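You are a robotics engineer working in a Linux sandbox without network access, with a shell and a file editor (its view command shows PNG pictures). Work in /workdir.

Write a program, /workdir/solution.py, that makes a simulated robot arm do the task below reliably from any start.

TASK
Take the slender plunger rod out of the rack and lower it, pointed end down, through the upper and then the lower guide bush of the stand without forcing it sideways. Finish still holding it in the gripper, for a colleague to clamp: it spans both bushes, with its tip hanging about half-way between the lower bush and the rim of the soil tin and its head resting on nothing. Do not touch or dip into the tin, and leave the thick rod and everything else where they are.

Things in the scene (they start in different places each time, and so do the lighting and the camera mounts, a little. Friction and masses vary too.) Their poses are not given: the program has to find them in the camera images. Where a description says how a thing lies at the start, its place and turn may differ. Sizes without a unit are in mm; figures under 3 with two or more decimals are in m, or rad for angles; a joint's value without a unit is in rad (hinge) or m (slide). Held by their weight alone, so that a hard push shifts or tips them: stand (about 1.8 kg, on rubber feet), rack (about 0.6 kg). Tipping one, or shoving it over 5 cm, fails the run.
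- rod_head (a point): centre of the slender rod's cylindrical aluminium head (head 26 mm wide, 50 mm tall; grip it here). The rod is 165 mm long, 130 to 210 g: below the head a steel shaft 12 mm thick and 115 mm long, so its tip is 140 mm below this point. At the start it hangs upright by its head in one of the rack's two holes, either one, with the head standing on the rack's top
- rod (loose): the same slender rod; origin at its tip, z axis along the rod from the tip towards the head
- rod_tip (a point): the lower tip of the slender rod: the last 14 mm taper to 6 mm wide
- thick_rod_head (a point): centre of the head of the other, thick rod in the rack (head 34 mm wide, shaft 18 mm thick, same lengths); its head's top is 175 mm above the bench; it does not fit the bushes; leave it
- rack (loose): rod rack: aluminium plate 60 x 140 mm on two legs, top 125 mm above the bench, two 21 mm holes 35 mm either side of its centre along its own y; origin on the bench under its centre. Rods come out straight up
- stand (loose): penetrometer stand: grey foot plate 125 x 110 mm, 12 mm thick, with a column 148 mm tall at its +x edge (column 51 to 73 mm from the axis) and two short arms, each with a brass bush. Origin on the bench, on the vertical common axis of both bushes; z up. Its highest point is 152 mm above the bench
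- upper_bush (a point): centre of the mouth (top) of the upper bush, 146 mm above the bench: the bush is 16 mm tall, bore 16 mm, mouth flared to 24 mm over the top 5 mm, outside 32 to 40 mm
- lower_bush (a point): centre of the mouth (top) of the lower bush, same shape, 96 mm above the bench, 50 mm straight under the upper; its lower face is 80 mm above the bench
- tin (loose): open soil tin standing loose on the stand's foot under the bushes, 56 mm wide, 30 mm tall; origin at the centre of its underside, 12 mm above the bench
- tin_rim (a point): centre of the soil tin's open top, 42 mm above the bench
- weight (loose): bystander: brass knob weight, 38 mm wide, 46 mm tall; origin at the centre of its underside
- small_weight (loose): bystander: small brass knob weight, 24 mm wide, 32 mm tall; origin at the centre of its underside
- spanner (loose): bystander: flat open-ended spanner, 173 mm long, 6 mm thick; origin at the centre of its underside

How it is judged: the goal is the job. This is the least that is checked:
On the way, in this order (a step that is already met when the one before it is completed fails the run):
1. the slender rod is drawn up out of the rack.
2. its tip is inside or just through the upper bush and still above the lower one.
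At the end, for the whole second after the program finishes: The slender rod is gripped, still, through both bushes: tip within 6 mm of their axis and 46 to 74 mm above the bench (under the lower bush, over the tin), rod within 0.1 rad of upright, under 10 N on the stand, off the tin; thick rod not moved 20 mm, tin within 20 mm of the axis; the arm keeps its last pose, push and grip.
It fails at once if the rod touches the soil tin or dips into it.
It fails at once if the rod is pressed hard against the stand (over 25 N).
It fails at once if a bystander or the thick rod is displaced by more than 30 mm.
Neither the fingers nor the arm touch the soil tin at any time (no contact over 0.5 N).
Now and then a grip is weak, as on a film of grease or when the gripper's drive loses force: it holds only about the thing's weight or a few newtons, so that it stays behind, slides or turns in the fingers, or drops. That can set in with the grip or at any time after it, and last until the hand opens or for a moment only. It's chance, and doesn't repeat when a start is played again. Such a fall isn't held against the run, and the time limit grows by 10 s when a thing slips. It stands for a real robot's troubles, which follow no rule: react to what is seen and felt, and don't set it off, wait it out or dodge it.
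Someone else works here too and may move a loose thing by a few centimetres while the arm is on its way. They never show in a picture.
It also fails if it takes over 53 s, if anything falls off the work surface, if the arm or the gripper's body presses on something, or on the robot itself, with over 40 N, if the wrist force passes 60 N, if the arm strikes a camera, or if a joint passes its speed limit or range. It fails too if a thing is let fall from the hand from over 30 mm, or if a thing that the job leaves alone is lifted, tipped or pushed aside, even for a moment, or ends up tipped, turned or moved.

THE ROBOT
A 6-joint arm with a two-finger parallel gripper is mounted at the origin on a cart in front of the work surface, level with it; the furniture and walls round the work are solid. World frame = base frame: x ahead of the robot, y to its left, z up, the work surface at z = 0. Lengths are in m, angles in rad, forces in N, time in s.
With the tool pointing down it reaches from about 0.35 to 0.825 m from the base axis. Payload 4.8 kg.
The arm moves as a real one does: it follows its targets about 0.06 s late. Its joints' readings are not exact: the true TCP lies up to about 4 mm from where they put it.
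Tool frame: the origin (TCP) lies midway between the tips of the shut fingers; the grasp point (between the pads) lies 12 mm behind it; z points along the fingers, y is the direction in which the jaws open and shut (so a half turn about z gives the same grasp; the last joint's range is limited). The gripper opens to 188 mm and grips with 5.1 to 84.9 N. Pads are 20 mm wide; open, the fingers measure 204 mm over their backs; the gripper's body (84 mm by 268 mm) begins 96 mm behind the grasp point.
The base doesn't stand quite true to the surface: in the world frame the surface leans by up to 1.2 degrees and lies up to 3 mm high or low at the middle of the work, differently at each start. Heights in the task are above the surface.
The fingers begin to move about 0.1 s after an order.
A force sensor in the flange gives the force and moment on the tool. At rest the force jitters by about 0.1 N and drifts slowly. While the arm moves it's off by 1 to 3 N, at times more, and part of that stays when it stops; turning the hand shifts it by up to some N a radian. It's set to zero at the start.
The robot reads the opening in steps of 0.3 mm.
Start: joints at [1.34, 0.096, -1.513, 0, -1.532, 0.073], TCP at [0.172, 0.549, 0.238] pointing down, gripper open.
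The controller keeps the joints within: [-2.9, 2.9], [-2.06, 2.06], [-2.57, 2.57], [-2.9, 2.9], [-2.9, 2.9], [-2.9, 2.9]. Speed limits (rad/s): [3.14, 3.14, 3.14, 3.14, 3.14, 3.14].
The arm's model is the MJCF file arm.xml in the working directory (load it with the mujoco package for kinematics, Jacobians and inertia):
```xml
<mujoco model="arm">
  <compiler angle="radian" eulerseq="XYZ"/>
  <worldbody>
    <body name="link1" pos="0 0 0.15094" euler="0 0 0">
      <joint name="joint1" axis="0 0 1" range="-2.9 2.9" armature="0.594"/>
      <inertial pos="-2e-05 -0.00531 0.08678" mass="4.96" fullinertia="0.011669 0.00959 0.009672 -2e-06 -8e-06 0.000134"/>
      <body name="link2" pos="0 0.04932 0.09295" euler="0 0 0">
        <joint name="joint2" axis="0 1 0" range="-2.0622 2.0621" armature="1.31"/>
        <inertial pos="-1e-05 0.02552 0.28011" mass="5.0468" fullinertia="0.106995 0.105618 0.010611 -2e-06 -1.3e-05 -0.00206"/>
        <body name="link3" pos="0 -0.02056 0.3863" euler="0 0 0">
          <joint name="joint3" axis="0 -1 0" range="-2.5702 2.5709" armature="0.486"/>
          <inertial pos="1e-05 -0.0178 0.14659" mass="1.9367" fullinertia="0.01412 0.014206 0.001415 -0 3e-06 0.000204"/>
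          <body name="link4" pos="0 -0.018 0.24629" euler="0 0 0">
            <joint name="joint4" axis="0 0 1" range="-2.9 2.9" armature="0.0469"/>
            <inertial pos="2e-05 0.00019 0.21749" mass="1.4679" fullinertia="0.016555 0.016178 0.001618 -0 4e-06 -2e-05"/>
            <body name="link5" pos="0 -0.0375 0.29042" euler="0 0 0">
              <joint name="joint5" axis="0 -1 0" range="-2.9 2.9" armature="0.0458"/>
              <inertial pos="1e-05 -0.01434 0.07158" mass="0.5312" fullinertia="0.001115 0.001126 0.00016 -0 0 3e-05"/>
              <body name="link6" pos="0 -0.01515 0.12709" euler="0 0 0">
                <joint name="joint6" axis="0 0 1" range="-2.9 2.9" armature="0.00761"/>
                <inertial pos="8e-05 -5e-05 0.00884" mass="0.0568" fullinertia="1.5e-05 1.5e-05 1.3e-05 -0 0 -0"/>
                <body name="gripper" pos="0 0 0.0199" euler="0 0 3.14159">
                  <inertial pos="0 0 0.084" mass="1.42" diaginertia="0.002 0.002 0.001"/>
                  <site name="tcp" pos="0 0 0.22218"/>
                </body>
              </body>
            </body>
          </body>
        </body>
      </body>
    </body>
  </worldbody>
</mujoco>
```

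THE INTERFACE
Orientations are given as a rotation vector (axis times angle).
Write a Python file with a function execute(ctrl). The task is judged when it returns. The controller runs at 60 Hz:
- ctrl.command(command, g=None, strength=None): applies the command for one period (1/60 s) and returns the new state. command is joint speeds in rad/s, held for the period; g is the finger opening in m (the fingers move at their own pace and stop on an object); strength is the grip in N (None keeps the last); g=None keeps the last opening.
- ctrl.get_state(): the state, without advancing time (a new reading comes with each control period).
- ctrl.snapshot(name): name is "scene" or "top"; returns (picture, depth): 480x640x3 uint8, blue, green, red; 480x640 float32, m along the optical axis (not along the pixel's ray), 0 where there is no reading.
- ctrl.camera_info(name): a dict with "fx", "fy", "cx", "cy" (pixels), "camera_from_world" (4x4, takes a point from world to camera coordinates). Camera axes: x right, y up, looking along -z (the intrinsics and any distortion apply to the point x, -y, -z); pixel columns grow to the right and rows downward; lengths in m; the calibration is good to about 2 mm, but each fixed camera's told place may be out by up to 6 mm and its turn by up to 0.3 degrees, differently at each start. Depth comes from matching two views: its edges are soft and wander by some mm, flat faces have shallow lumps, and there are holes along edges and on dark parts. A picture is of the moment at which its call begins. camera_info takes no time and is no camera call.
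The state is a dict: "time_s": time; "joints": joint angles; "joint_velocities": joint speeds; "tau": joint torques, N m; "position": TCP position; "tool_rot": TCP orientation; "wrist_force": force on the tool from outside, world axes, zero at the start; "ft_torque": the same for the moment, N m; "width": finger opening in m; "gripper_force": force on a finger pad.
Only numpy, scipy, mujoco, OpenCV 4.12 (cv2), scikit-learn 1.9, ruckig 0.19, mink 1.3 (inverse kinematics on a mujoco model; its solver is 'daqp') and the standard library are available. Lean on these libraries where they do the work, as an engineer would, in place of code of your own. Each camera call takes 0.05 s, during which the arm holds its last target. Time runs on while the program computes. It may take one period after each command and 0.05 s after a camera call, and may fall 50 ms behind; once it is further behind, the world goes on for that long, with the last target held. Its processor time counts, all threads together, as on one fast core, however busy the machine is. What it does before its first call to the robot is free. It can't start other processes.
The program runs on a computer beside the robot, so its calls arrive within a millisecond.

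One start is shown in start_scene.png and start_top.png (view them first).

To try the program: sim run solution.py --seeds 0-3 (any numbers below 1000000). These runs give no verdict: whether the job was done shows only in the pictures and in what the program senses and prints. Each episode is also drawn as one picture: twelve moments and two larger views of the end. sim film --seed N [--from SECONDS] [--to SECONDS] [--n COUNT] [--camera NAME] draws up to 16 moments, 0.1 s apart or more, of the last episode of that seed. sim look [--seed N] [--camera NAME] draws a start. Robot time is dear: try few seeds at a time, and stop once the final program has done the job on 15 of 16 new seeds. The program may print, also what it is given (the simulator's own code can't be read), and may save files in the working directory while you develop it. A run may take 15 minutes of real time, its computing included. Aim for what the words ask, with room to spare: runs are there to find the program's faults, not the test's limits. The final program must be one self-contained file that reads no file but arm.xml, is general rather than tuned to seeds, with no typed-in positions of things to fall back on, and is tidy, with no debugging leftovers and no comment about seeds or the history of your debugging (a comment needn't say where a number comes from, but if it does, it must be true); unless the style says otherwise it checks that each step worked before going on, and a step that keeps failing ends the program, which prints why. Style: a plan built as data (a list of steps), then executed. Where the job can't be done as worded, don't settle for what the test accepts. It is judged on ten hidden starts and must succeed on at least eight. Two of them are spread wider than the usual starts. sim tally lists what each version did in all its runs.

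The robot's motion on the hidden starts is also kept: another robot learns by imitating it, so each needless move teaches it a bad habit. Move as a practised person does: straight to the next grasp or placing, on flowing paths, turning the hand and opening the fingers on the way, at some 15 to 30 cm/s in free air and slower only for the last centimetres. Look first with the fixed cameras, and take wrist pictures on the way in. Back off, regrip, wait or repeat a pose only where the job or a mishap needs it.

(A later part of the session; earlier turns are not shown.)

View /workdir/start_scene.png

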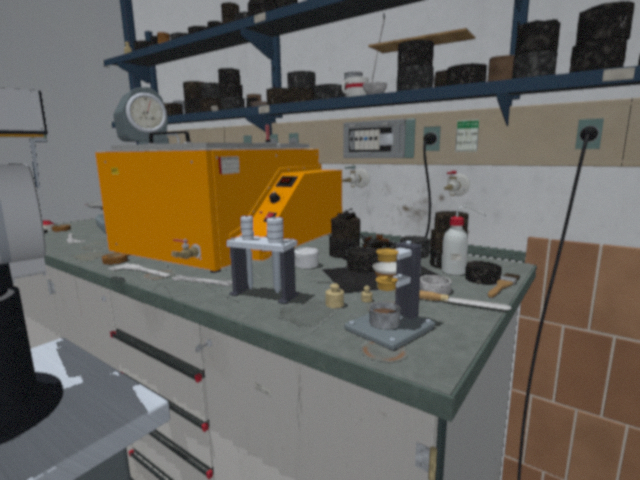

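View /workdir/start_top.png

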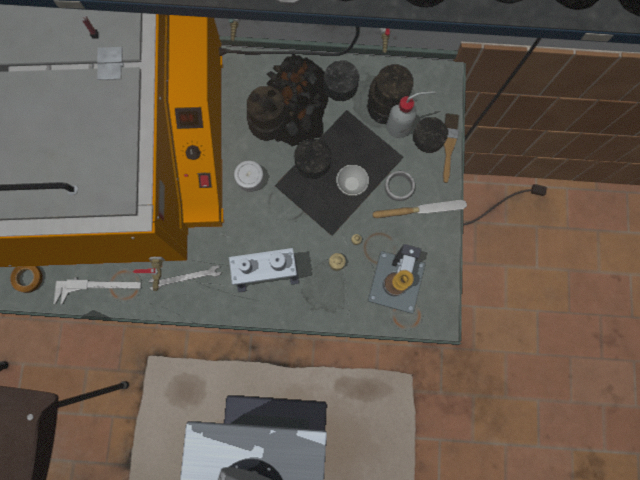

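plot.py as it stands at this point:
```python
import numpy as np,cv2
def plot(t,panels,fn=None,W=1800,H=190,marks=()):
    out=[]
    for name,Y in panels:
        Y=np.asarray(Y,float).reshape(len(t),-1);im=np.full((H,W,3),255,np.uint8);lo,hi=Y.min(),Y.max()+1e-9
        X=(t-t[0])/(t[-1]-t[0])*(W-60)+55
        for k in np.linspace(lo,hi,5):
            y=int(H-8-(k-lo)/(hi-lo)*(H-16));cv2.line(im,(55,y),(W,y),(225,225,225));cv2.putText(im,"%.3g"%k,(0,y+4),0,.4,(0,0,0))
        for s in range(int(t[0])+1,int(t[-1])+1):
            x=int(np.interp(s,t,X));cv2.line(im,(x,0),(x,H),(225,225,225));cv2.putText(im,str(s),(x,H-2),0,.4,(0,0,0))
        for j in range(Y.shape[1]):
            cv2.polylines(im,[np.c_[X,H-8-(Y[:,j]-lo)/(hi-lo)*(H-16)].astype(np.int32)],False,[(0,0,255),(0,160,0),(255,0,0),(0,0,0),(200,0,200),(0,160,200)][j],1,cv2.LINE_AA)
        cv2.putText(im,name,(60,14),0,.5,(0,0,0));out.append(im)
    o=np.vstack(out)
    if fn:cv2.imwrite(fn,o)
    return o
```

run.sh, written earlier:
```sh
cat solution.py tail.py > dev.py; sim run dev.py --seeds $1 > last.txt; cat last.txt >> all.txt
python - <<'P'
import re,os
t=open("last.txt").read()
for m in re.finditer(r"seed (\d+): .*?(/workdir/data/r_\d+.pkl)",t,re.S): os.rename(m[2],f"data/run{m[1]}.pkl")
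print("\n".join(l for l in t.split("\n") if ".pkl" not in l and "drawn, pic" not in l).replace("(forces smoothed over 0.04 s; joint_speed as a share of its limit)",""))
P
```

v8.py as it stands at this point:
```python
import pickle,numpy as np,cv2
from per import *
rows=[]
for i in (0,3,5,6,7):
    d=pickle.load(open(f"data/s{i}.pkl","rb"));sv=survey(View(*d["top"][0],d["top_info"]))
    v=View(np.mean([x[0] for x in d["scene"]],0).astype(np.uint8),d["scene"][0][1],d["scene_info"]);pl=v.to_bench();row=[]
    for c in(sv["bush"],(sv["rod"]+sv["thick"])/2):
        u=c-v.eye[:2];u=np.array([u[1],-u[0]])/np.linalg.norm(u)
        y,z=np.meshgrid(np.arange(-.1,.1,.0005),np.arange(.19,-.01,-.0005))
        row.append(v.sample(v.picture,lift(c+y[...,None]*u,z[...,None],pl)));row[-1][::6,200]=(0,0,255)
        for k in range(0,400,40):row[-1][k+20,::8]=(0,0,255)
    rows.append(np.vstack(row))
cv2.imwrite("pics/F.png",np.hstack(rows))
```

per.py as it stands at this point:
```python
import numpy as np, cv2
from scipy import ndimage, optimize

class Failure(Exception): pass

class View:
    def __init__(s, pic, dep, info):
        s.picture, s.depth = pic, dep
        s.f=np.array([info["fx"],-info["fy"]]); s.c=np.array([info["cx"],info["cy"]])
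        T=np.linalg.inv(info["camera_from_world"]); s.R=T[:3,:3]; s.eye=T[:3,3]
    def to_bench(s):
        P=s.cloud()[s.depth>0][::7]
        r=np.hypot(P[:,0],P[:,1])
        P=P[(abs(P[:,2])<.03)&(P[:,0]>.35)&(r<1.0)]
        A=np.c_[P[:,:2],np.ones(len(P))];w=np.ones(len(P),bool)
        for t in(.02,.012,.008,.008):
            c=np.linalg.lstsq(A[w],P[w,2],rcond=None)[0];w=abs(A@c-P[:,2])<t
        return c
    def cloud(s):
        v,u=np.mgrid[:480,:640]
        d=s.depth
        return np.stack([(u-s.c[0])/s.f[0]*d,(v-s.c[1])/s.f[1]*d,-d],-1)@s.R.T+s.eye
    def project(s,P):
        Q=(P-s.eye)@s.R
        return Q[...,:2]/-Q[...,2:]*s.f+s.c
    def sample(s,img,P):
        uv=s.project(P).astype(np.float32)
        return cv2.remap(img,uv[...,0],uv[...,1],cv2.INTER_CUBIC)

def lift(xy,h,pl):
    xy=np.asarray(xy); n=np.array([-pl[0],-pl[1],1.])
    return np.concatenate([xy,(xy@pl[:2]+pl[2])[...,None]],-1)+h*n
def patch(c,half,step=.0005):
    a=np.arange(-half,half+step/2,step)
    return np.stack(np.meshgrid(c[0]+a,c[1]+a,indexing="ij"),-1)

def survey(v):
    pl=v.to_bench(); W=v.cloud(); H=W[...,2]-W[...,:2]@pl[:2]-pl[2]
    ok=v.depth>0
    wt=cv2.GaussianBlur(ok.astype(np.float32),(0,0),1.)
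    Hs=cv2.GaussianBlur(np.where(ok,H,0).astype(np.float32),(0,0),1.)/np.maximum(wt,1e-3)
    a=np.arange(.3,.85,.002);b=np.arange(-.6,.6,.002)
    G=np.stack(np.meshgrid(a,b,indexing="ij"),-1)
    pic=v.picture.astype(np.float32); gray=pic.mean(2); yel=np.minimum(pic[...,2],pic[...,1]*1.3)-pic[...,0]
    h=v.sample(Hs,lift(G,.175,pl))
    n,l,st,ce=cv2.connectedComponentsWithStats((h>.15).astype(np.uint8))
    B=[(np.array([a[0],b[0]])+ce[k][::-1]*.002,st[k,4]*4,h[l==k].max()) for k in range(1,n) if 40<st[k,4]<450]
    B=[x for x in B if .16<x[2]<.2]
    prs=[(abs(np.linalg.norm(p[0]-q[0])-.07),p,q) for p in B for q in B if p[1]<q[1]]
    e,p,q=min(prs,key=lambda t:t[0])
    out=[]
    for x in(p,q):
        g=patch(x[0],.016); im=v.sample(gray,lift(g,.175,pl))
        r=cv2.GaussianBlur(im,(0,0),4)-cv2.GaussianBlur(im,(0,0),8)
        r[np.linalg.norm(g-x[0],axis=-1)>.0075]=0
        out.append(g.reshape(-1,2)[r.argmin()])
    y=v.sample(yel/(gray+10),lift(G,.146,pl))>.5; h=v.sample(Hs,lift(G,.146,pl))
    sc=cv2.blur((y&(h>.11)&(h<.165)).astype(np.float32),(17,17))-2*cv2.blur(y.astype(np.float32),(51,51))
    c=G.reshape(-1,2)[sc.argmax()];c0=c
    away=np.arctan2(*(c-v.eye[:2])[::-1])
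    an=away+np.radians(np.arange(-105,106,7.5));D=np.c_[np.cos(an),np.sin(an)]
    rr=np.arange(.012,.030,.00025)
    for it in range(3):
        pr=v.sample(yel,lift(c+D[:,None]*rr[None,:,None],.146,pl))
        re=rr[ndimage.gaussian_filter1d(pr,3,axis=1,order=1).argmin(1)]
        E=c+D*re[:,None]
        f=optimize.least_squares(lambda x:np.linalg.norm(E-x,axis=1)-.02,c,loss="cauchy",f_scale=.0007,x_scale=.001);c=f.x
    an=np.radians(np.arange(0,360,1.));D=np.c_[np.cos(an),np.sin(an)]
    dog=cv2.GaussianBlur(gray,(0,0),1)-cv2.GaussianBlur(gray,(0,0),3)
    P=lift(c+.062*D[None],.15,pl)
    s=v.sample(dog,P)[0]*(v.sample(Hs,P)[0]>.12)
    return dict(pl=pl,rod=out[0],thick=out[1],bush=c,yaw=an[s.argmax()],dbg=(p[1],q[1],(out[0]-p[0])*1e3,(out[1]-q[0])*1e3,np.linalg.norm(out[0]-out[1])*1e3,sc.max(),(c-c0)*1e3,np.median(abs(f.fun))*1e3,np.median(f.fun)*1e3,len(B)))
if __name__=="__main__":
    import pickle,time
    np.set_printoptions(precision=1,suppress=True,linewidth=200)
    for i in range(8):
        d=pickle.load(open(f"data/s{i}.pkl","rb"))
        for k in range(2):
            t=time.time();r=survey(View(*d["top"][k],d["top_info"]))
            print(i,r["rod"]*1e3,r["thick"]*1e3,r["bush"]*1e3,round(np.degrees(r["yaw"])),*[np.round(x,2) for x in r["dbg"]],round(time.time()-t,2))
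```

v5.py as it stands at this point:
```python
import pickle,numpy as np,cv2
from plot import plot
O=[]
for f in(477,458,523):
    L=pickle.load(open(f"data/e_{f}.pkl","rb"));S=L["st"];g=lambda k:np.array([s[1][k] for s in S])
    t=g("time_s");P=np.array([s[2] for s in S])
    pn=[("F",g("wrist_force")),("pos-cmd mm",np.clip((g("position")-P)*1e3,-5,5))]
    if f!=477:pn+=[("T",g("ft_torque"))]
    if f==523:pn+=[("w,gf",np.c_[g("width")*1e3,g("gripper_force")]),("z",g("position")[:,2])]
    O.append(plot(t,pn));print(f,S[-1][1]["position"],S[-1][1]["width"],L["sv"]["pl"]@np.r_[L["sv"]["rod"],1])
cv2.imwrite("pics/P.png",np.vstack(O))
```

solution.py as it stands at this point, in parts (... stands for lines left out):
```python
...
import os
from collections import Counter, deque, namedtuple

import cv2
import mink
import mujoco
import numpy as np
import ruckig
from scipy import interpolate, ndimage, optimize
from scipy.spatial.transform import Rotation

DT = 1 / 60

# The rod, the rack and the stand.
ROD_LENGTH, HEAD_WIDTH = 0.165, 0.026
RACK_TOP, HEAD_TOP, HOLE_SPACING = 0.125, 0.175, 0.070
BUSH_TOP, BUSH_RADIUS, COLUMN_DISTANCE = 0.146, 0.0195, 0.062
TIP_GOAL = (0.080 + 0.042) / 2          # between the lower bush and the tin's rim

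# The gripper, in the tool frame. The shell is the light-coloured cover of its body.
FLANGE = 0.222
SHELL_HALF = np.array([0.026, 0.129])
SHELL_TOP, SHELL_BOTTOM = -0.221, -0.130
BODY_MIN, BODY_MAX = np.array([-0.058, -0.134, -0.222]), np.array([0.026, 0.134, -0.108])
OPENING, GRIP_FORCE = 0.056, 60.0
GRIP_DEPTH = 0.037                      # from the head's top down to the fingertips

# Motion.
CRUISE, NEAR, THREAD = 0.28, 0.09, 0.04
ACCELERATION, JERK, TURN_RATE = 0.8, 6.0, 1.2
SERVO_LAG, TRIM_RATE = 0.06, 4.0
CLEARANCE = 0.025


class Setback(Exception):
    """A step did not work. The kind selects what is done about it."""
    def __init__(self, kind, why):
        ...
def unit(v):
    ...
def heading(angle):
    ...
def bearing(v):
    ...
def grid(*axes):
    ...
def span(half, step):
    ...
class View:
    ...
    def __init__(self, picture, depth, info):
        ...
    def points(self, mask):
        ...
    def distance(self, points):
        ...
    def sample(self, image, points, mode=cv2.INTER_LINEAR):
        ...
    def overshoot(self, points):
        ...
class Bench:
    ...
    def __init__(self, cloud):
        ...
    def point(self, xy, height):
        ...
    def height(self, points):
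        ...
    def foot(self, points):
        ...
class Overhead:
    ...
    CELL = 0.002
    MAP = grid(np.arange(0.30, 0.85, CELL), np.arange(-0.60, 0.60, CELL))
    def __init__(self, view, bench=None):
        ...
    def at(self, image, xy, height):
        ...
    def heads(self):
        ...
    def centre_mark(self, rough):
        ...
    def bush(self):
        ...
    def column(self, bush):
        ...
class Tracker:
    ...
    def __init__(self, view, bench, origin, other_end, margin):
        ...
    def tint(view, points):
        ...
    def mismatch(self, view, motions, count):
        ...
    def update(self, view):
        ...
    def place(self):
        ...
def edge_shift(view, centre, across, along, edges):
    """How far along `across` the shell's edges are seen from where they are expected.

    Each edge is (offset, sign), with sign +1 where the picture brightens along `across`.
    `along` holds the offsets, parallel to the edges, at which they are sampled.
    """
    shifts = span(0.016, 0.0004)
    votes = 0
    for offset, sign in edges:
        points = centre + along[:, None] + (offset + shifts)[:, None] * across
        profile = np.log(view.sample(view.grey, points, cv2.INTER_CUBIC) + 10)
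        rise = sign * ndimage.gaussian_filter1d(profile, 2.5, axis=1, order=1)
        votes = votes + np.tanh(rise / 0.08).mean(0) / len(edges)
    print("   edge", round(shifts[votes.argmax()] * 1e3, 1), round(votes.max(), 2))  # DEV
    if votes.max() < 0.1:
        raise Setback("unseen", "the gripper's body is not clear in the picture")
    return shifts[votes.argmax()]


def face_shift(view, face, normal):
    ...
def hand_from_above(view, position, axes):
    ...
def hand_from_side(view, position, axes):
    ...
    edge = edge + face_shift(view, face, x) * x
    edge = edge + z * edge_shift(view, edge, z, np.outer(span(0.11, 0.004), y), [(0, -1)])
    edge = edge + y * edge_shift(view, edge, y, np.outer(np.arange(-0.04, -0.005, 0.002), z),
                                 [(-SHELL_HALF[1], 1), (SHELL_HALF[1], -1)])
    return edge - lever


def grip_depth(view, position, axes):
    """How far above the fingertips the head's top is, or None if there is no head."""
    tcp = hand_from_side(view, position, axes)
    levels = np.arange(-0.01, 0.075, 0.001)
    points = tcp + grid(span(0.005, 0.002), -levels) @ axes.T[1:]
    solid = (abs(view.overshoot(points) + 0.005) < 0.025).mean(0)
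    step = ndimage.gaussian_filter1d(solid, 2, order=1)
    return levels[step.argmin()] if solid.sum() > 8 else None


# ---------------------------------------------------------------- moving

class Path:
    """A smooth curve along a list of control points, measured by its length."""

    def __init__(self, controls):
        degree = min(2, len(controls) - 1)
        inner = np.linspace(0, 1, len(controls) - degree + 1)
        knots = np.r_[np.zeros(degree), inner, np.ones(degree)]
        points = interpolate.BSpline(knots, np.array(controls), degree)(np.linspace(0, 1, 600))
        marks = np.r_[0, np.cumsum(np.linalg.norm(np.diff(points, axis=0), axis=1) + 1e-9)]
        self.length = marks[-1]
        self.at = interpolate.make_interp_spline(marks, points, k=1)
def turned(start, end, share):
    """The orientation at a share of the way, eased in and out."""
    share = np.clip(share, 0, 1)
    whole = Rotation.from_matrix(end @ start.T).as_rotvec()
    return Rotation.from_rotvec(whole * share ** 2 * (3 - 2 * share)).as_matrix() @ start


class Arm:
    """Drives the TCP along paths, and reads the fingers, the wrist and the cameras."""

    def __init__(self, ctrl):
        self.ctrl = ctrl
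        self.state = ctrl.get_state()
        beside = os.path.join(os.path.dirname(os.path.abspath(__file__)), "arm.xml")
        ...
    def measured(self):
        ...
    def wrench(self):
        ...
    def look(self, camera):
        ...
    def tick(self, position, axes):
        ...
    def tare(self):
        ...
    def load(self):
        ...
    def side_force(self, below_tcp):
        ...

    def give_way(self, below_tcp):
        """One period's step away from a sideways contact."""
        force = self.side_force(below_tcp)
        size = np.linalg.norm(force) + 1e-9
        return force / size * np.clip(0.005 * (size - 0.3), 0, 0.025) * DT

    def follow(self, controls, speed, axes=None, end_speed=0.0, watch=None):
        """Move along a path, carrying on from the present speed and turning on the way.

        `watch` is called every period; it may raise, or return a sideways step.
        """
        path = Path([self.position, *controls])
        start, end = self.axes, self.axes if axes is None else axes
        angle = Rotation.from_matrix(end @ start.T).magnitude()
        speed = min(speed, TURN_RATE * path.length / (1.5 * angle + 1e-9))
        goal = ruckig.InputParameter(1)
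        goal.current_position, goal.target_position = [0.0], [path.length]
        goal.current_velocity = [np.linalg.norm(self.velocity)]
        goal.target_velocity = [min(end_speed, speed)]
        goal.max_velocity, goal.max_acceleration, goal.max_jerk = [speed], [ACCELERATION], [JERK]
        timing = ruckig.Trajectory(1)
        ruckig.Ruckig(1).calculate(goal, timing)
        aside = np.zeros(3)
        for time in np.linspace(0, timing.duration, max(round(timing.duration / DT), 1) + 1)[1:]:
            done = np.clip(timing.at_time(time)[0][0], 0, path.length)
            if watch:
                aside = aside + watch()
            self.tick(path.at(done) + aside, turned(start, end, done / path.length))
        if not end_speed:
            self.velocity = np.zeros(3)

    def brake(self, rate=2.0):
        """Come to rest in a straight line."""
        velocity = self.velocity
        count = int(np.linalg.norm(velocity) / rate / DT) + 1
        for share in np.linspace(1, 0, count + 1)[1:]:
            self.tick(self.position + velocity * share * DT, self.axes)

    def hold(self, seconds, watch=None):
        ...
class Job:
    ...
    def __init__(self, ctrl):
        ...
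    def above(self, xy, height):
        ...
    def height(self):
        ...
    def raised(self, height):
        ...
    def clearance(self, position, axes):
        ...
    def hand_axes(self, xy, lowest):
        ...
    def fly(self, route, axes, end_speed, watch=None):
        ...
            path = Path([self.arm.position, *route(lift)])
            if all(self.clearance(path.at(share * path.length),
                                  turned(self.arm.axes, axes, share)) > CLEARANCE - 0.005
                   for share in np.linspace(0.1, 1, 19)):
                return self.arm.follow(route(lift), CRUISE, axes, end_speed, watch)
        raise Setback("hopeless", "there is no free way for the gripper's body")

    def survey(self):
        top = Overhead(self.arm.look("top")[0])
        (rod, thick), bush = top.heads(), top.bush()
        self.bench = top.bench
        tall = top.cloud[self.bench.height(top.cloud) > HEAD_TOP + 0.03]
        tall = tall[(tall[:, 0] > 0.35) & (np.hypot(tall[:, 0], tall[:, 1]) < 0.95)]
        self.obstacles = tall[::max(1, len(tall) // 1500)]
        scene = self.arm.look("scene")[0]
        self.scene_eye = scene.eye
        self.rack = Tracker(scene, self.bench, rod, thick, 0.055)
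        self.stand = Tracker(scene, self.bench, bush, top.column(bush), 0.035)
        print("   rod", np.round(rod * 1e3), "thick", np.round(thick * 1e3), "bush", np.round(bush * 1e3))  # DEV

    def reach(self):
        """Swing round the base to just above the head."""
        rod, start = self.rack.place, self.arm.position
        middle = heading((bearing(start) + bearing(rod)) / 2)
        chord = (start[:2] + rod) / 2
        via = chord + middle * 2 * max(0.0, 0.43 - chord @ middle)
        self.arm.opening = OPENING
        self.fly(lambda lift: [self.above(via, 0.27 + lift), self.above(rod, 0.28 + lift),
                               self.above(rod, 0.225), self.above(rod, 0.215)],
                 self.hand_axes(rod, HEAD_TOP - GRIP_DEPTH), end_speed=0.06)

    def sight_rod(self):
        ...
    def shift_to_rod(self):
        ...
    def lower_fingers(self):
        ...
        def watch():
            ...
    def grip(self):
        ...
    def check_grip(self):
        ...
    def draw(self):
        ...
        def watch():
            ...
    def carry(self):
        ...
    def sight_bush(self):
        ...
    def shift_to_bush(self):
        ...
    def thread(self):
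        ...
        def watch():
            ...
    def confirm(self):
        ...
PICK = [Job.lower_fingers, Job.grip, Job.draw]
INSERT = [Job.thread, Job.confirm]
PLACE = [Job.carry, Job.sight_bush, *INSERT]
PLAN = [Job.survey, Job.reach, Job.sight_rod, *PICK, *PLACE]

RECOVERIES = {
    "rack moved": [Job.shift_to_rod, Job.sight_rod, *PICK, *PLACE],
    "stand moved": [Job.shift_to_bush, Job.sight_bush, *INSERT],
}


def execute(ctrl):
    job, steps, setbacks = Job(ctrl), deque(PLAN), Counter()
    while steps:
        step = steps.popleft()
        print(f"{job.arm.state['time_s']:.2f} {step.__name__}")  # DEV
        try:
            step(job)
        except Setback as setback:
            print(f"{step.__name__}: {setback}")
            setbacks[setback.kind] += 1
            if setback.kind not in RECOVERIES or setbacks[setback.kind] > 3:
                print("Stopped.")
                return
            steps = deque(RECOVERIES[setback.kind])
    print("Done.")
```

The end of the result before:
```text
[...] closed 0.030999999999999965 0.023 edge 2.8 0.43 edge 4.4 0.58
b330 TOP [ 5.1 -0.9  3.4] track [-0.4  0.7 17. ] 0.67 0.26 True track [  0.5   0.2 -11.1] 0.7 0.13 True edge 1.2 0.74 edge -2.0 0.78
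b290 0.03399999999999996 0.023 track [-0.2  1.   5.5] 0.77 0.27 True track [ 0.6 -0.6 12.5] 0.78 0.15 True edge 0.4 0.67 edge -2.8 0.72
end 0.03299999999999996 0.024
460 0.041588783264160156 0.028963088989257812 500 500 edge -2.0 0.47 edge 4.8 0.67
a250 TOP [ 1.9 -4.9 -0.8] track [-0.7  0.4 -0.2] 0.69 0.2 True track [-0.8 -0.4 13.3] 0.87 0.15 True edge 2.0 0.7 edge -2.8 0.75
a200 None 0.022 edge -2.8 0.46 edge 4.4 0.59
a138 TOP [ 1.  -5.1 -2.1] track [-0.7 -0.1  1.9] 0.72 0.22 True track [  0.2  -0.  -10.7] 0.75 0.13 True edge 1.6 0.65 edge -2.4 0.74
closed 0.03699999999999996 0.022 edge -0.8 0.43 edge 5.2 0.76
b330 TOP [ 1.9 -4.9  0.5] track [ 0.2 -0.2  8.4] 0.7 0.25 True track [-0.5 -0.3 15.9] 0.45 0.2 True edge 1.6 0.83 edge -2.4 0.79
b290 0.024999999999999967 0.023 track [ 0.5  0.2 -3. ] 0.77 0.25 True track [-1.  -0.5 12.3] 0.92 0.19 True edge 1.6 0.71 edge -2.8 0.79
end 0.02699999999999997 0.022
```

```bash
cd /workdir; bash run.sh 0-3; cat > pl.py <<'E'
import pickle,sys,numpy as np,cv2
from plot import plot
O=[]
for f in sys.argv[1:]:
    L=pickle.load(open(f"data/run{f}.pkl","rb"));S=L["st"];g=lambda k:np.array([s[1][k] for s in S])
    t=g("time_s");P=np.array([s[2] for s in S]);Q=np.array([s[3] for s in S])
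    dl=lambda X:np.array([np.interp(t-.06,t,x) for x in X.T]).T
    pn=[("F",g("wrist_force")),("T",g("ft_torque")),("pos-cmd mm",np.clip((g("position")-dl(P))*1e3,-5,5)),("v",np.c_[np.gradient(g("position"),t,axis=0),np.linalg.norm(np.gradient(g("position"),t,axis=0),axis=1)]),("w,gf,z",np.c_[np.minimum(g("width")*1e3,60),g("gripper_force"),g("position")[:,2]*200])]
    if len(sys.argv)<3:pn+=[("qerr",(g("joints")-dl(Q))*1e3),("qd",g("joint_velocities"))]
    O.append(plot(t,pn,H=170))
cv2.imwrite("pics/P.png",np.vstack(O))
E
python pl.py 1
```

View /workdir/pics/P.png

```text
seed 0: ran (12.27 s, 0.07 s of it while the program computed)
  peaks : {'wrist_N': 8.87, 'joint_speed': 0.2}
  printed:
    0.00 survey
       rod [ 477. -353.] thick [ 458. -285.] bush [490. -17.]
    0.17 reach
    4.28 sight_rod
       edge 1.6 0.19
       edge 2.4 0.76
       offset [-2.4  1.5 -0.9]
       track [0. 0. 0.] 0.21 0.21 False
    4.48 lower_fingers
    5.43 grip
    5.77 draw
    6.62 carry
    8.40 sight_bush
       edge -4.4 0.71
       edge 6.4 0.67
       depth 0.035999999999999956
       track [  1.   1. -40.] 0.14 0.14 False
    8.45 thread
    10.82 confirm
       edge -4.0 0.56
       edge 5.6 0.67
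       depth 0.03699999999999996 [ 0.03130975 -0.01434164  0.        ]
       track [-1. -1. 20.] 0.14 0.14 False
    Done.
seed 1: ran (10.6 s, 0.07 s of it while the program computed)
  peaks : {'wrist_N': 8.92, 'joint_speed': 0.25}
  printed:
    0.00 survey
       rod [458.   7.] thick [423. -54.] bush [ 499. -246.]
    0.17 reach
    2.93 sight_rod
       edge 1.6 0.45
       edge -5.2 0.61
       offset [ 2.8 -4.7  3.5]
       track [ 0. -1.  0.] 0.14 0.13 False
    3.13 lower_fingers
    4.03 grip
    4.37 draw
    5.22 carry
    6.73 sight_bush
       edge 2.0 0.86
       edge 4.4 0.86
       depth 0.03299999999999996
       track [ 0. -1. 20.] 0.21 0.21 False
    6.78 thread
    9.15 confirm
       edge 1.6 0.73
       edge 3.6 0.85
       depth 0.035999999999999956 [ 0.05186742 -0.10639649  0.        ]
       track [ 0. -2. 20.] 0.35 0.34 False
    Done.
seed 2: ran (11.42 s, 0.07 s of it while the program computed)
  peaks : {'wrist_N': 8.8, 'joint_speed': 0.2}
  printed:
    0.00 survey
       rod [ 523. -190.] thick [ 532. -259.] bush [486.  59.]
    0.17 reach
    3.70 sight_rod
       edge 3.2 0.33
       edge 2.8 0.8
       offset [-4.2  0.6 -2.6]
       track [0. 0. 0.] 0.19 0.19 False
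    3.90 lower_fingers
    4.87 grip
    5.20 draw
    6.05 carry
    7.55 sight_bush
       edge 0.8 0.75
       edge -2.0 0.79
       depth 0.030999999999999965
       track [  0.   0. -20.] 0.13 0.12 False
    7.60 thread
    9.97 confirm
       edge 0.4 0.67
       edge -2.4 0.77
       depth 0.03699999999999996 [ 0.05965707 -0.00807793  0.        ]
       track [-1. -1. 20.] 0.16 0.16 False
    Done.
seed 3: ran (10.62 s, 0.05 s of it while the program computed)
  peaks : {'wrist_N': 8.95, 'joint_speed': 0.21}
  printed:
    0.00 survey
       rod [460. -71.] thick [487.  -6.] bush [ 513. -249.]
    0.15 reach
    3.18 sight_rod
       edge -2.0 0.47
       edge 4.8 0.64
       offset [-1.9  4.8  1.9]
       track [  0.   0. -20.] 0.21 0.2 False
    3.38 lower_fingers
    4.30 grip
    4.63 draw
    5.48 carry
    6.75 sight_bush
       edge 1.6 0.84
       edge -3.2 0.82
       depth 0.035999999999999956
       track [-1. -1. 20.] 0.19 0.19 False
    6.80 thread
    9.17 confirm
       edge 1.6 0.71
       edge -2.8 0.82
       depth 0.03299999999999996 [0.07010444 0.01288872 0.        ]
       track [-1.  0.  0.] 0.2 0.19 False
    Done.
4 run
```

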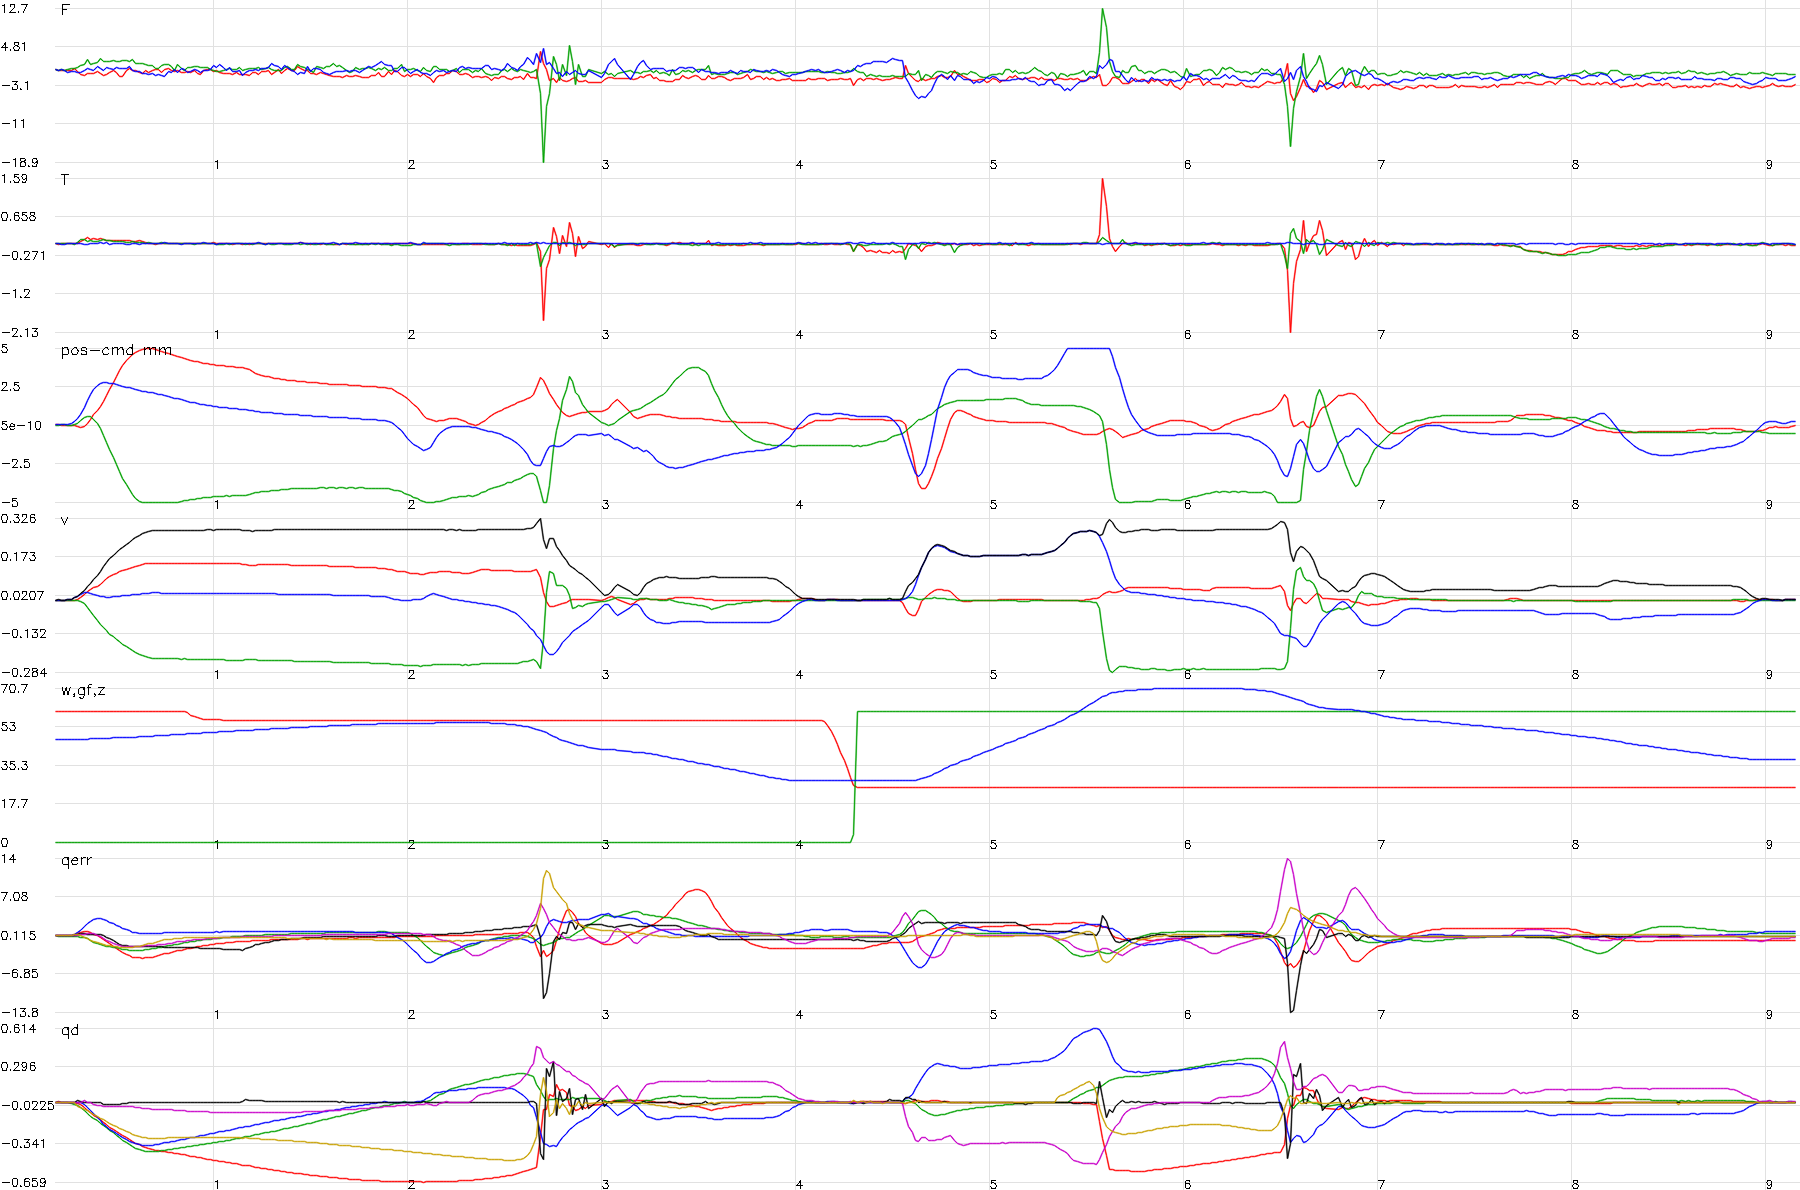

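```bash
cd /workdir; cat > t2.py <<'E'
import pickle,sys,numpy as np,cv2,solution as S,io,contextlib
C=[]
for f in sys.argv[1:]:
    L=pickle.load(open(f"data/run{f}.pkl","rb"))
    for tag,n,s,im,dep in L["pics"][:-2]:
        if n!="scene" or s["width"]>.04: continue
        v=S.View(im,dep,L["info"][n]);R=S.Rotation.from_rotvec(s["tool_rot"]).as_matrix();p=s["position"]
        try:
          with contextlib.redirect_stdout(io.StringIO()): tcp=S.hand_from_side(v,p,R)
        except Exception: tcp=p
        G=tcp+S.grid(np.arange(-.06,.17,.0005),S.span(.05,.0005))@R.T[[2,1]]
        c=np.clip(v.sample(v.colour,G,cv2.INTER_CUBIC)*1.3,0,255).astype(np.uint8)
        for z in(-.037,0,.013,.128):c[int((z+.06)/.0005),::8]=(0,0,255)
        c[::8,100]=(0,0,255)
        o=v.overshoot(G);z=cv2.applyColorMap(np.clip((np.nan_to_num(o)+.04)/.08*255,0,255).astype(np.uint8),cv2.COLORMAP_TURBO);z[np.isnan(o)]=0
        C.append(np.vstack([c,z]))
cv2.imwrite("pics/F.png",np.hstack(C[:10]))
E
python t2.py 0 1 2 3
python - <<'E'
import pickle,numpy as np,mujoco
M=mujoco.MjModel.from_xml_path("/workdir/arm.xml");D=mujoco.MjData(M)
L=pickle.load(open("/workdir/data/run1.pkl","rb"))
for i in range(60,64):
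    s=L["st"][i][1];D.qpos[:]=s["joints"];mujoco.mj_kinematics(M,D);print(D.site_xpos[0]-s["position"], L["st"][i][2]-s["position"])
E
```

View /workdir/pics/F.png

```text
[-1.11022302e-16 -5.55111512e-17 -1.11022302e-16] [ 0.00510331 -0.00984059  0.00065327]
[-1.66533454e-16 -1.11022302e-16 -2.22044605e-16] [ 0.00519106 -0.00990652  0.00067481]
[-5.55111512e-17  0.00000000e+00 -1.11022302e-16] [ 0.00527091 -0.00996927  0.00069618]
[ 5.55111512e-17 -5.55111512e-17  2.22044605e-16] [ 0.00532619 -0.01001802  0.00071179]
```

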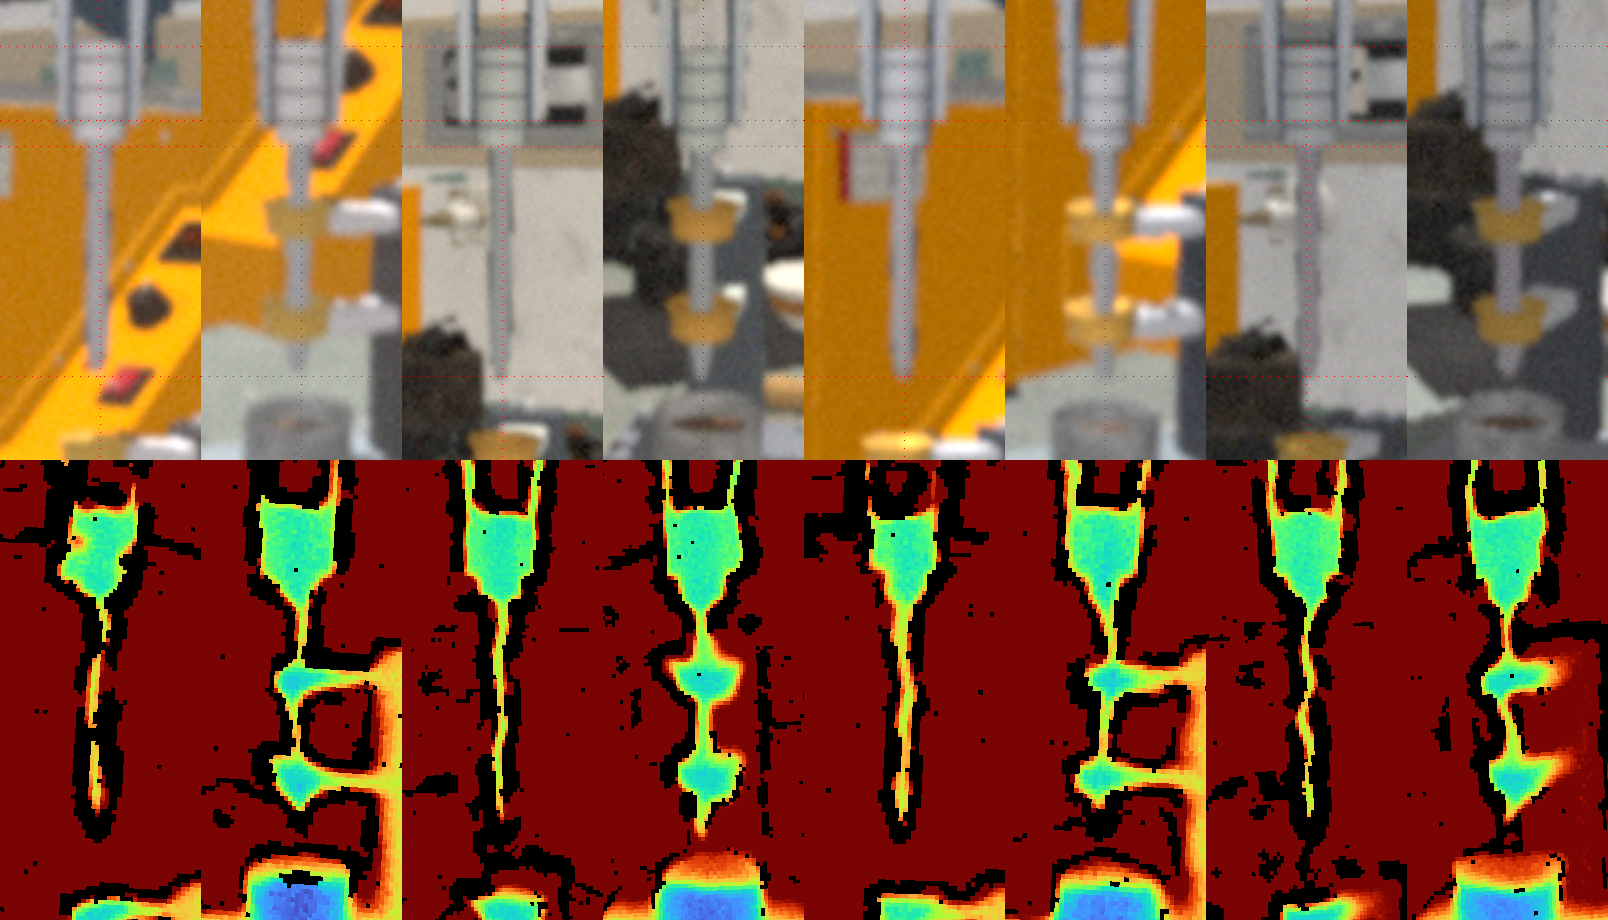

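```bash
cd /workdir; cat > ed.py <<'E'
import re
s=open("solution.py").read()
def between(a,b,new):
    global s
    i=s.index(a);j=s.index(b,i) if b else len(s);s=s[:i]+new+s[j:]
s=s.replace("from scipy import interpolate, ndimage, optimize","from scipy import ndimage, optimize")
s=s.replace("ACCELERATION, JERK, TURN_RATE = 0.8, 6.0, 1.2","ACCELERATION, JERK = 0.8, 6.0").replace("0.06, 4.0","0.06, 6.0")
s=s.replace("RACK_TOP, HEAD_TOP, HOLE","GROOVES = np.array([0.009, 0.025, 0.041])       # below the head's top\nRACK_TOP, HEAD_TOP, HOLE")
between("def grip_depth","# ---------------------------------------------------------------- moving",'''def grip_depth(view, position, axes):
    """How far above the fingertips the head's top is, or None if there is no head."""
    tcp = hand_from_side(view, position, axes)
    levels = np.arange(-0.06, 0.075, 0.0005)
    front = tcp + unit(np.r_[view.eye[:2] - tcp[:2], 0]) * HEAD_WIDTH / 2
    points = front + grid(span(0.006, 0.002), -levels) @ axes.T[1:]
    solid = (abs(view.overshoot(points) - 0.005) < 0.025).mean(0) * (levels > -0.01)
    if solid.sum() < 16:
        return None
    rough = levels[ndimage.gaussian_filter1d(solid, 4, order=1).argmin()]
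    grey = np.log(view.sample(view.grey, points, cv2.INTER_CUBIC) + 10).mean(0)
    darkness = ndimage.gaussian_filter1d(grey, 3, order=2)
    tops = rough + 0.003 + span(0.009, 0.0005)
    comb = np.interp(tops[:, None] - GROOVES, levels, darkness)
    return tops[(comb.mean(1) + comb.min(1)).argmax()]


''')
between("class Path:","class Arm:",'''def ramp(length, speed, end_speed=0.0):
    """The distance covered in each period of a jerk-limited move from rest."""
    goal = ruckig.InputParameter(1)
    goal.target_position = [length]
    goal.target_velocity = [min(end_speed, np.sqrt(length * ACCELERATION / 2))]
    goal.max_velocity, goal.max_acceleration, goal.max_jerk = [speed], [ACCELERATION], [JERK]
    move = ruckig.Trajectory(1)
    ruckig.Ruckig(1).calculate(goal, move)
    times = np.linspace(0, move.duration, max(round(move.duration / DT), 1) + 1)
    return np.diff([move.at_time(time)[0][0] for time in times])


def flowing_path(start, velocity, legs, end_speed):
    """One position per period along (point, speed) legs.

    Each leg gathers speed while the one before it slows down, which rounds the corners.
    The velocity at the start fades out in the same way.
    """
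    pace = np.linalg.norm(velocity)
    fade = np.linspace(1, 0, round((pace / ACCELERATION + ACCELERATION / JERK) / DT) + 1)[1:]
    steps = np.outer(fade ** 2 * (3 - 2 * fade), velocity * DT)
    corner, slowing = start + steps.sum(0), len(steps)
    for index, (point, speed) in enumerate(legs):
        length = np.linalg.norm(point - corner) + 1e-9
        run = ramp(length, speed, end_speed if index == len(legs) - 1 else 0.0)
        begin = len(steps) - min(slowing, len(run))
        steps = np.vstack([steps, np.zeros((begin + len(run) - len(steps), 3))])
        steps[begin:] += np.outer(run, (point - corner) / length)
        corner, slowing = point, np.argmax(run[::-1] >= 0.999 * run.max())
    return start + np.cumsum(steps, axis=0)


def turning(start, end, count):
    """One orientation per period, eased in and out."""
    share = np.linspace(0, 1, count + 1)[1:, None]
    whole = Rotation.from_matrix(end @ start.T).as_rotvec()
    return Rotation.from_rotvec(whole * share ** 2 * (3 - 2 * share)).as_matrix() @ start


''')
between("    def follow(","    def brake(",'''    def route(self, legs, axes=None, end_speed=0.0):
        """The poses along (point, speed) legs, carrying on from the present motion."""
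        path = flowing_path(self.position, self.velocity, legs, end_speed)
        return list(zip(path, turning(self.axes, self.axes if axes is None else axes, len(path))))

    def follow(self, route, watch=None):
        """Run a route. `watch` is called every period; it raises or returns a sideways step."""
        aside = np.zeros(3)
        for position, axes in route:
            if watch:
                aside = aside + watch()
            self.tick(position + aside, axes)

    def move(self, legs, axes=None, end_speed=0.0, watch=None):
        self.follow(self.route(legs, axes, end_speed), watch)

''')
between("    def fly(","    def survey(",'''    def fly(self, legs, axes, end_speed, watch=None):
        """Follow the lowest legs(lift) on which the gripper's body has room."""
        for lift in np.arange(0, 0.2, 0.02):
            route = self.arm.route(legs(lift), axes, end_speed)
            if all(self.clearance(*pose) > CLEARANCE - 0.005 for pose in route[:10:-8]):
                return self.arm.follow(route, watch)
        raise Setback("hopeless", "there is no free way for the gripper's body")

''')
between("        self.fly(lambda lift: [self.above(via","def execute",'''        self.fly(lambda lift: [(self.above(via, 0.27 + lift), CRUISE),
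                               (self.above(rod, 0.28 + lift), CRUISE),
                               (self.above(rod, 0.215), CRUISE)],
                 self.hand_axes(rod, HEAD_TOP - GRIP_DEPTH), SIGHTING)

    def sight_rod(self):
        """Tie the top camera to the arm, and see whether the rack is still in its place."""
        view, position, axes = self.arm.look("top")
        self.offset = position - hand_from_above(view, position, axes)
        print("   offset", np.round(self.offset * 1e3, 1))  # DEV
        self.arm.coast(0.08)
        if self.rack.update(self.arm.look("scene")[0]):
            raise Setback("rack moved", "the rack has been moved")

    def shift_to_rod(self):
        rod = self.rack.place
        self.arm.opening = OPENING
        self.arm.move([(self.above(rod, 0.21), CRUISE)],
                      self.hand_axes(rod, HEAD_TOP - GRIP_DEPTH))

    def lower_fingers(self):
        arm, rod = self.arm, self.rack.place
        arm.tare()

        def watch():
            if arm.load()[2] > 5 or np.linalg.norm(arm.side_force(0)) > 3:
                raise Setback("hopeless", "the fingers met something on the way to the head")
            return 0

        arm.move([(self.above(rod, HEAD_TOP + 0.005), NEAR),
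                  (self.above(rod, HEAD_TOP - GRIP_DEPTH), NEAR)], watch=watch)

    def grip(self):
        arm = self.arm
        arm.opening = 0.0
        arm.tare()
        for _ in range(round(1.0 / DT)):
            arm.hold(DT, lambda: arm.give_way(-0.02))
            if arm.state["gripper_force"] > GRIP_FORCE / 2:
                break
        self.check_grip()
        self.hang = self.height() - (HEAD_TOP - ROD_LENGTH)

    def check_grip(self):
        if abs(self.arm.state["width"] - HEAD_WIDTH) > 0.004:
            raise Setback("lost", "the head is not between the fingers")
        if self.arm.state["gripper_force"] < 30 and not hasattr(self, "w"): self.w = print("   WEAK", self.arm.state["time_s"], self.arm.state["gripper_force"])  # DEV
        return 0

    def draw(self):
        def watch():
            self.check_grip()
            return self.arm.give_way(self.height() - RACK_TOP)

        self.arm.move([(self.raised(RACK_TOP + self.hang), 0.18)], end_speed=0.18, watch=watch)

    def carry(self):
        bush, hang = self.stand.place, self.hang
        self.fly(lambda lift: [(self.raised(0.22 + hang + lift), CRUISE),
                               (self.above(bush, 0.22 + hang + lift), CRUISE),
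                               (self.above(bush, 0.185 + hang), CRUISE)],
                 self.hand_axes(bush, TIP_GOAL + hang), SIGHTING, self.check_grip)

    def sight_bush(self):
        view, position, axes = self.arm.look("scene")
        print("   depth", grip_depth(view, position, axes), self.hang)  # DEV
        if self.stand.update(view):
            raise Setback("stand moved", "the stand has been moved")

    def shift_to_bush(self):
        bush = self.stand.place
        self.arm.move([(self.above(bush, 0.18 + self.hang), CRUISE)],
                      self.hand_axes(bush, TIP_GOAL + self.hang), watch=self.check_grip)

    def thread(self):
        arm, hang = self.arm, self.hang
        arm.move([(self.raised(BUSH_TOP + 0.006 + hang), NEAR)], end_speed=THREAD)
        arm.tare()

        def watch():
            self.check_grip()
            if arm.load()[2] > 5 or np.linalg.norm(arm.side_force(hang)) > 5:
                raise Setback("hopeless", "the rod is blocked")
            return arm.give_way(self.height() - BUSH_TOP)

        arm.move([(self.raised(BUSH_TOP - 0.018 + hang), THREAD),
                  (self.raised(TIP_GOAL + hang), 0.06)], watch=watch)
        arm.hold(0.2, watch)

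    def confirm(self):
        view, position, axes = self.arm.look("scene")
        print("   depth", grip_depth(view, position, axes), self.arm.side_force(0.05))  # DEV
        self.stand.update(view)

    def pause(self):
        self.arm.brake()
        self.arm.hold(1.0)


# ---------------------------------------------------------------- the plan

PICK = [Job.lower_fingers, Job.grip, Job.draw]
INSERT = [Job.thread, Job.confirm]
PLACE = [Job.carry, Job.sight_bush, *INSERT]
PLAN = [Job.survey, Job.reach, Job.sight_rod, *PICK, *PLACE]

RECOVERIES = {
    "rack moved": [Job.shift_to_rod, Job.sight_rod, *PICK, *PLACE],
    "stand moved": [Job.shift_to_bush, Job.sight_bush, *INSERT],
    "lost": [Job.pause],
}


''')
s=s.replace("CRUISE, NEAR, THREAD = 0.28, 0.09, 0.04","CRUISE, NEAR, SIGHTING, THREAD = 0.28, 0.10, 0.06, 0.04")
s=s.replace("    def hold(",'''    def coast(self, seconds):
        for _ in range(round(seconds / DT)):
            self.tick(self.position + self.velocity * DT, self.axes)

    def hold(''')
s=s.replace('''    print("   edge", round(shifts[votes.argmax()] * 1e3, 1), round(votes.max(), 2))  # DEV\n''','''    if votes.max() < .3: print("   edge", round(shifts[votes.argmax()] * 1e3, 1), round(votes.max(), 2))  # DEV\n''')
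s=s.replace('''        print(f"{job.arm.state['time_s']:.2f} {step.__name__}")  # DEV\n''','').replace('''print(f"{step.__name__}: {setback}")''','''print(f"{job.arm.state['time_s']:.1f} s, {step.__name__}: {setback}")''')
open("solution.py","w").write(s)
E
python ed.py; cat > t3.py <<'E'
import pickle,sys,numpy as np,solution as S
for f in(458,523,460):
    L=pickle.load(open(f"data/e_{f}.pkl","rb"))
    print([S.grip_depth(S.View(im,dep,L["info"][n]),s["position"],S.Rotation.from_rotvec(s["tool_rot"]).as_matrix()).round(4).item() for tag,n,s,im,dep in L["pics"] if n=="scene" and s["width"]<.04])
A=np.array
for st,v,legs,e in [(A([.17,.55,.24]),A([0,0,0.]),[(A([.42,.2,.27]),.28),(A([.5,-.3,.28]),.28),(A([.5,-.3,.215]),.28)],.06),(A([.5,0,.125]),A([0,0,.18]),[(A([.5,0,.22]),.28),(A([.5,-.25,.22]),.28),(A([.5,-.25,.185]),.28)],.06),(A([.5,0,.2]),A([0,0,-.06]),[(A([.505,0,.18]),.1),(A([.505,0,.138]),.1)],0)]:
    P=S.flowing_path(st,v,legs,e);V=np.diff(np.vstack([st,P]),axis=0)*60
    print(len(P)/60,np.linalg.norm(np.diff(np.vstack([v,V]),axis=0),axis=1).max()*60,V[-1]);print(np.round(np.c_[P,np.linalg.norm(V,axis=1)][::-1][::max(4,len(P)//18)][::-1].T*1e3).astype(int))
E
python t3.py
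```

```text
[0.038, 0.038, 0.038, 0.0375, 0.0375, 0.0375]
[0.0345, 0.0345, 0.035, 0.035, 0.0355, 0.035, 0.035]
[0.039, 0.03, 0.0285, 0.0285, 0.0285, 0.0295, 0.03]
4.0 1.1439470181951898 [ 0.          0.         -0.06056128]
[[ 171  185  218  253  288  324  359  394  420  431  441  450  460  470
   479  489  497  500  500]
 [ 549  529  483  434  385  335  286  236  186  129   69   10  -50 -110
  -169 -229 -281 -300 -300]
 [ 240  242  246  250  254  258  263  267  270  271  273  274  275  276
   277  279  272  237  215]
 [  26  195  281  281  281  281  281  274  259  279  279  279  279  279
   279  279  204  170   61]]
1.75 1.12896332462731 [ 0.         -0.0002735  -0.06027778]
[[ 500  500  500  500  500  500  500  500  500  500  500  500  500  500
   500  500  500  500  500  500  500]
 [   0    0    0    0    0   -2   -9  -22  -40  -62  -86 -109 -132 -155
  -178 -201 -221 -236 -245 -249 -250]
 [ 140  154  168  183  198  210  218  220  220  220  220  220  220  220
   220  220  217  209  199  191  185]
 [ 171  170  176  179  174  136  127  178  242  276  279  279  279  279
   279  268  226  187  146   89   60]]
0.9166666666666666 0.726923200087537 [ 0.          0.         -0.00027156]
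[[500 501 502 503 504 505 505 505 505 505 505 505 505 505]
 [  0   0   0   0   0   0   0   0   0   0   0   0   0   0]
 [197 194 189 185 181 177 171 165 158 152 145 140 138 138]
 [ 56  57  67  69  61  68  91  99  99  99  91  58  17   0]]
```

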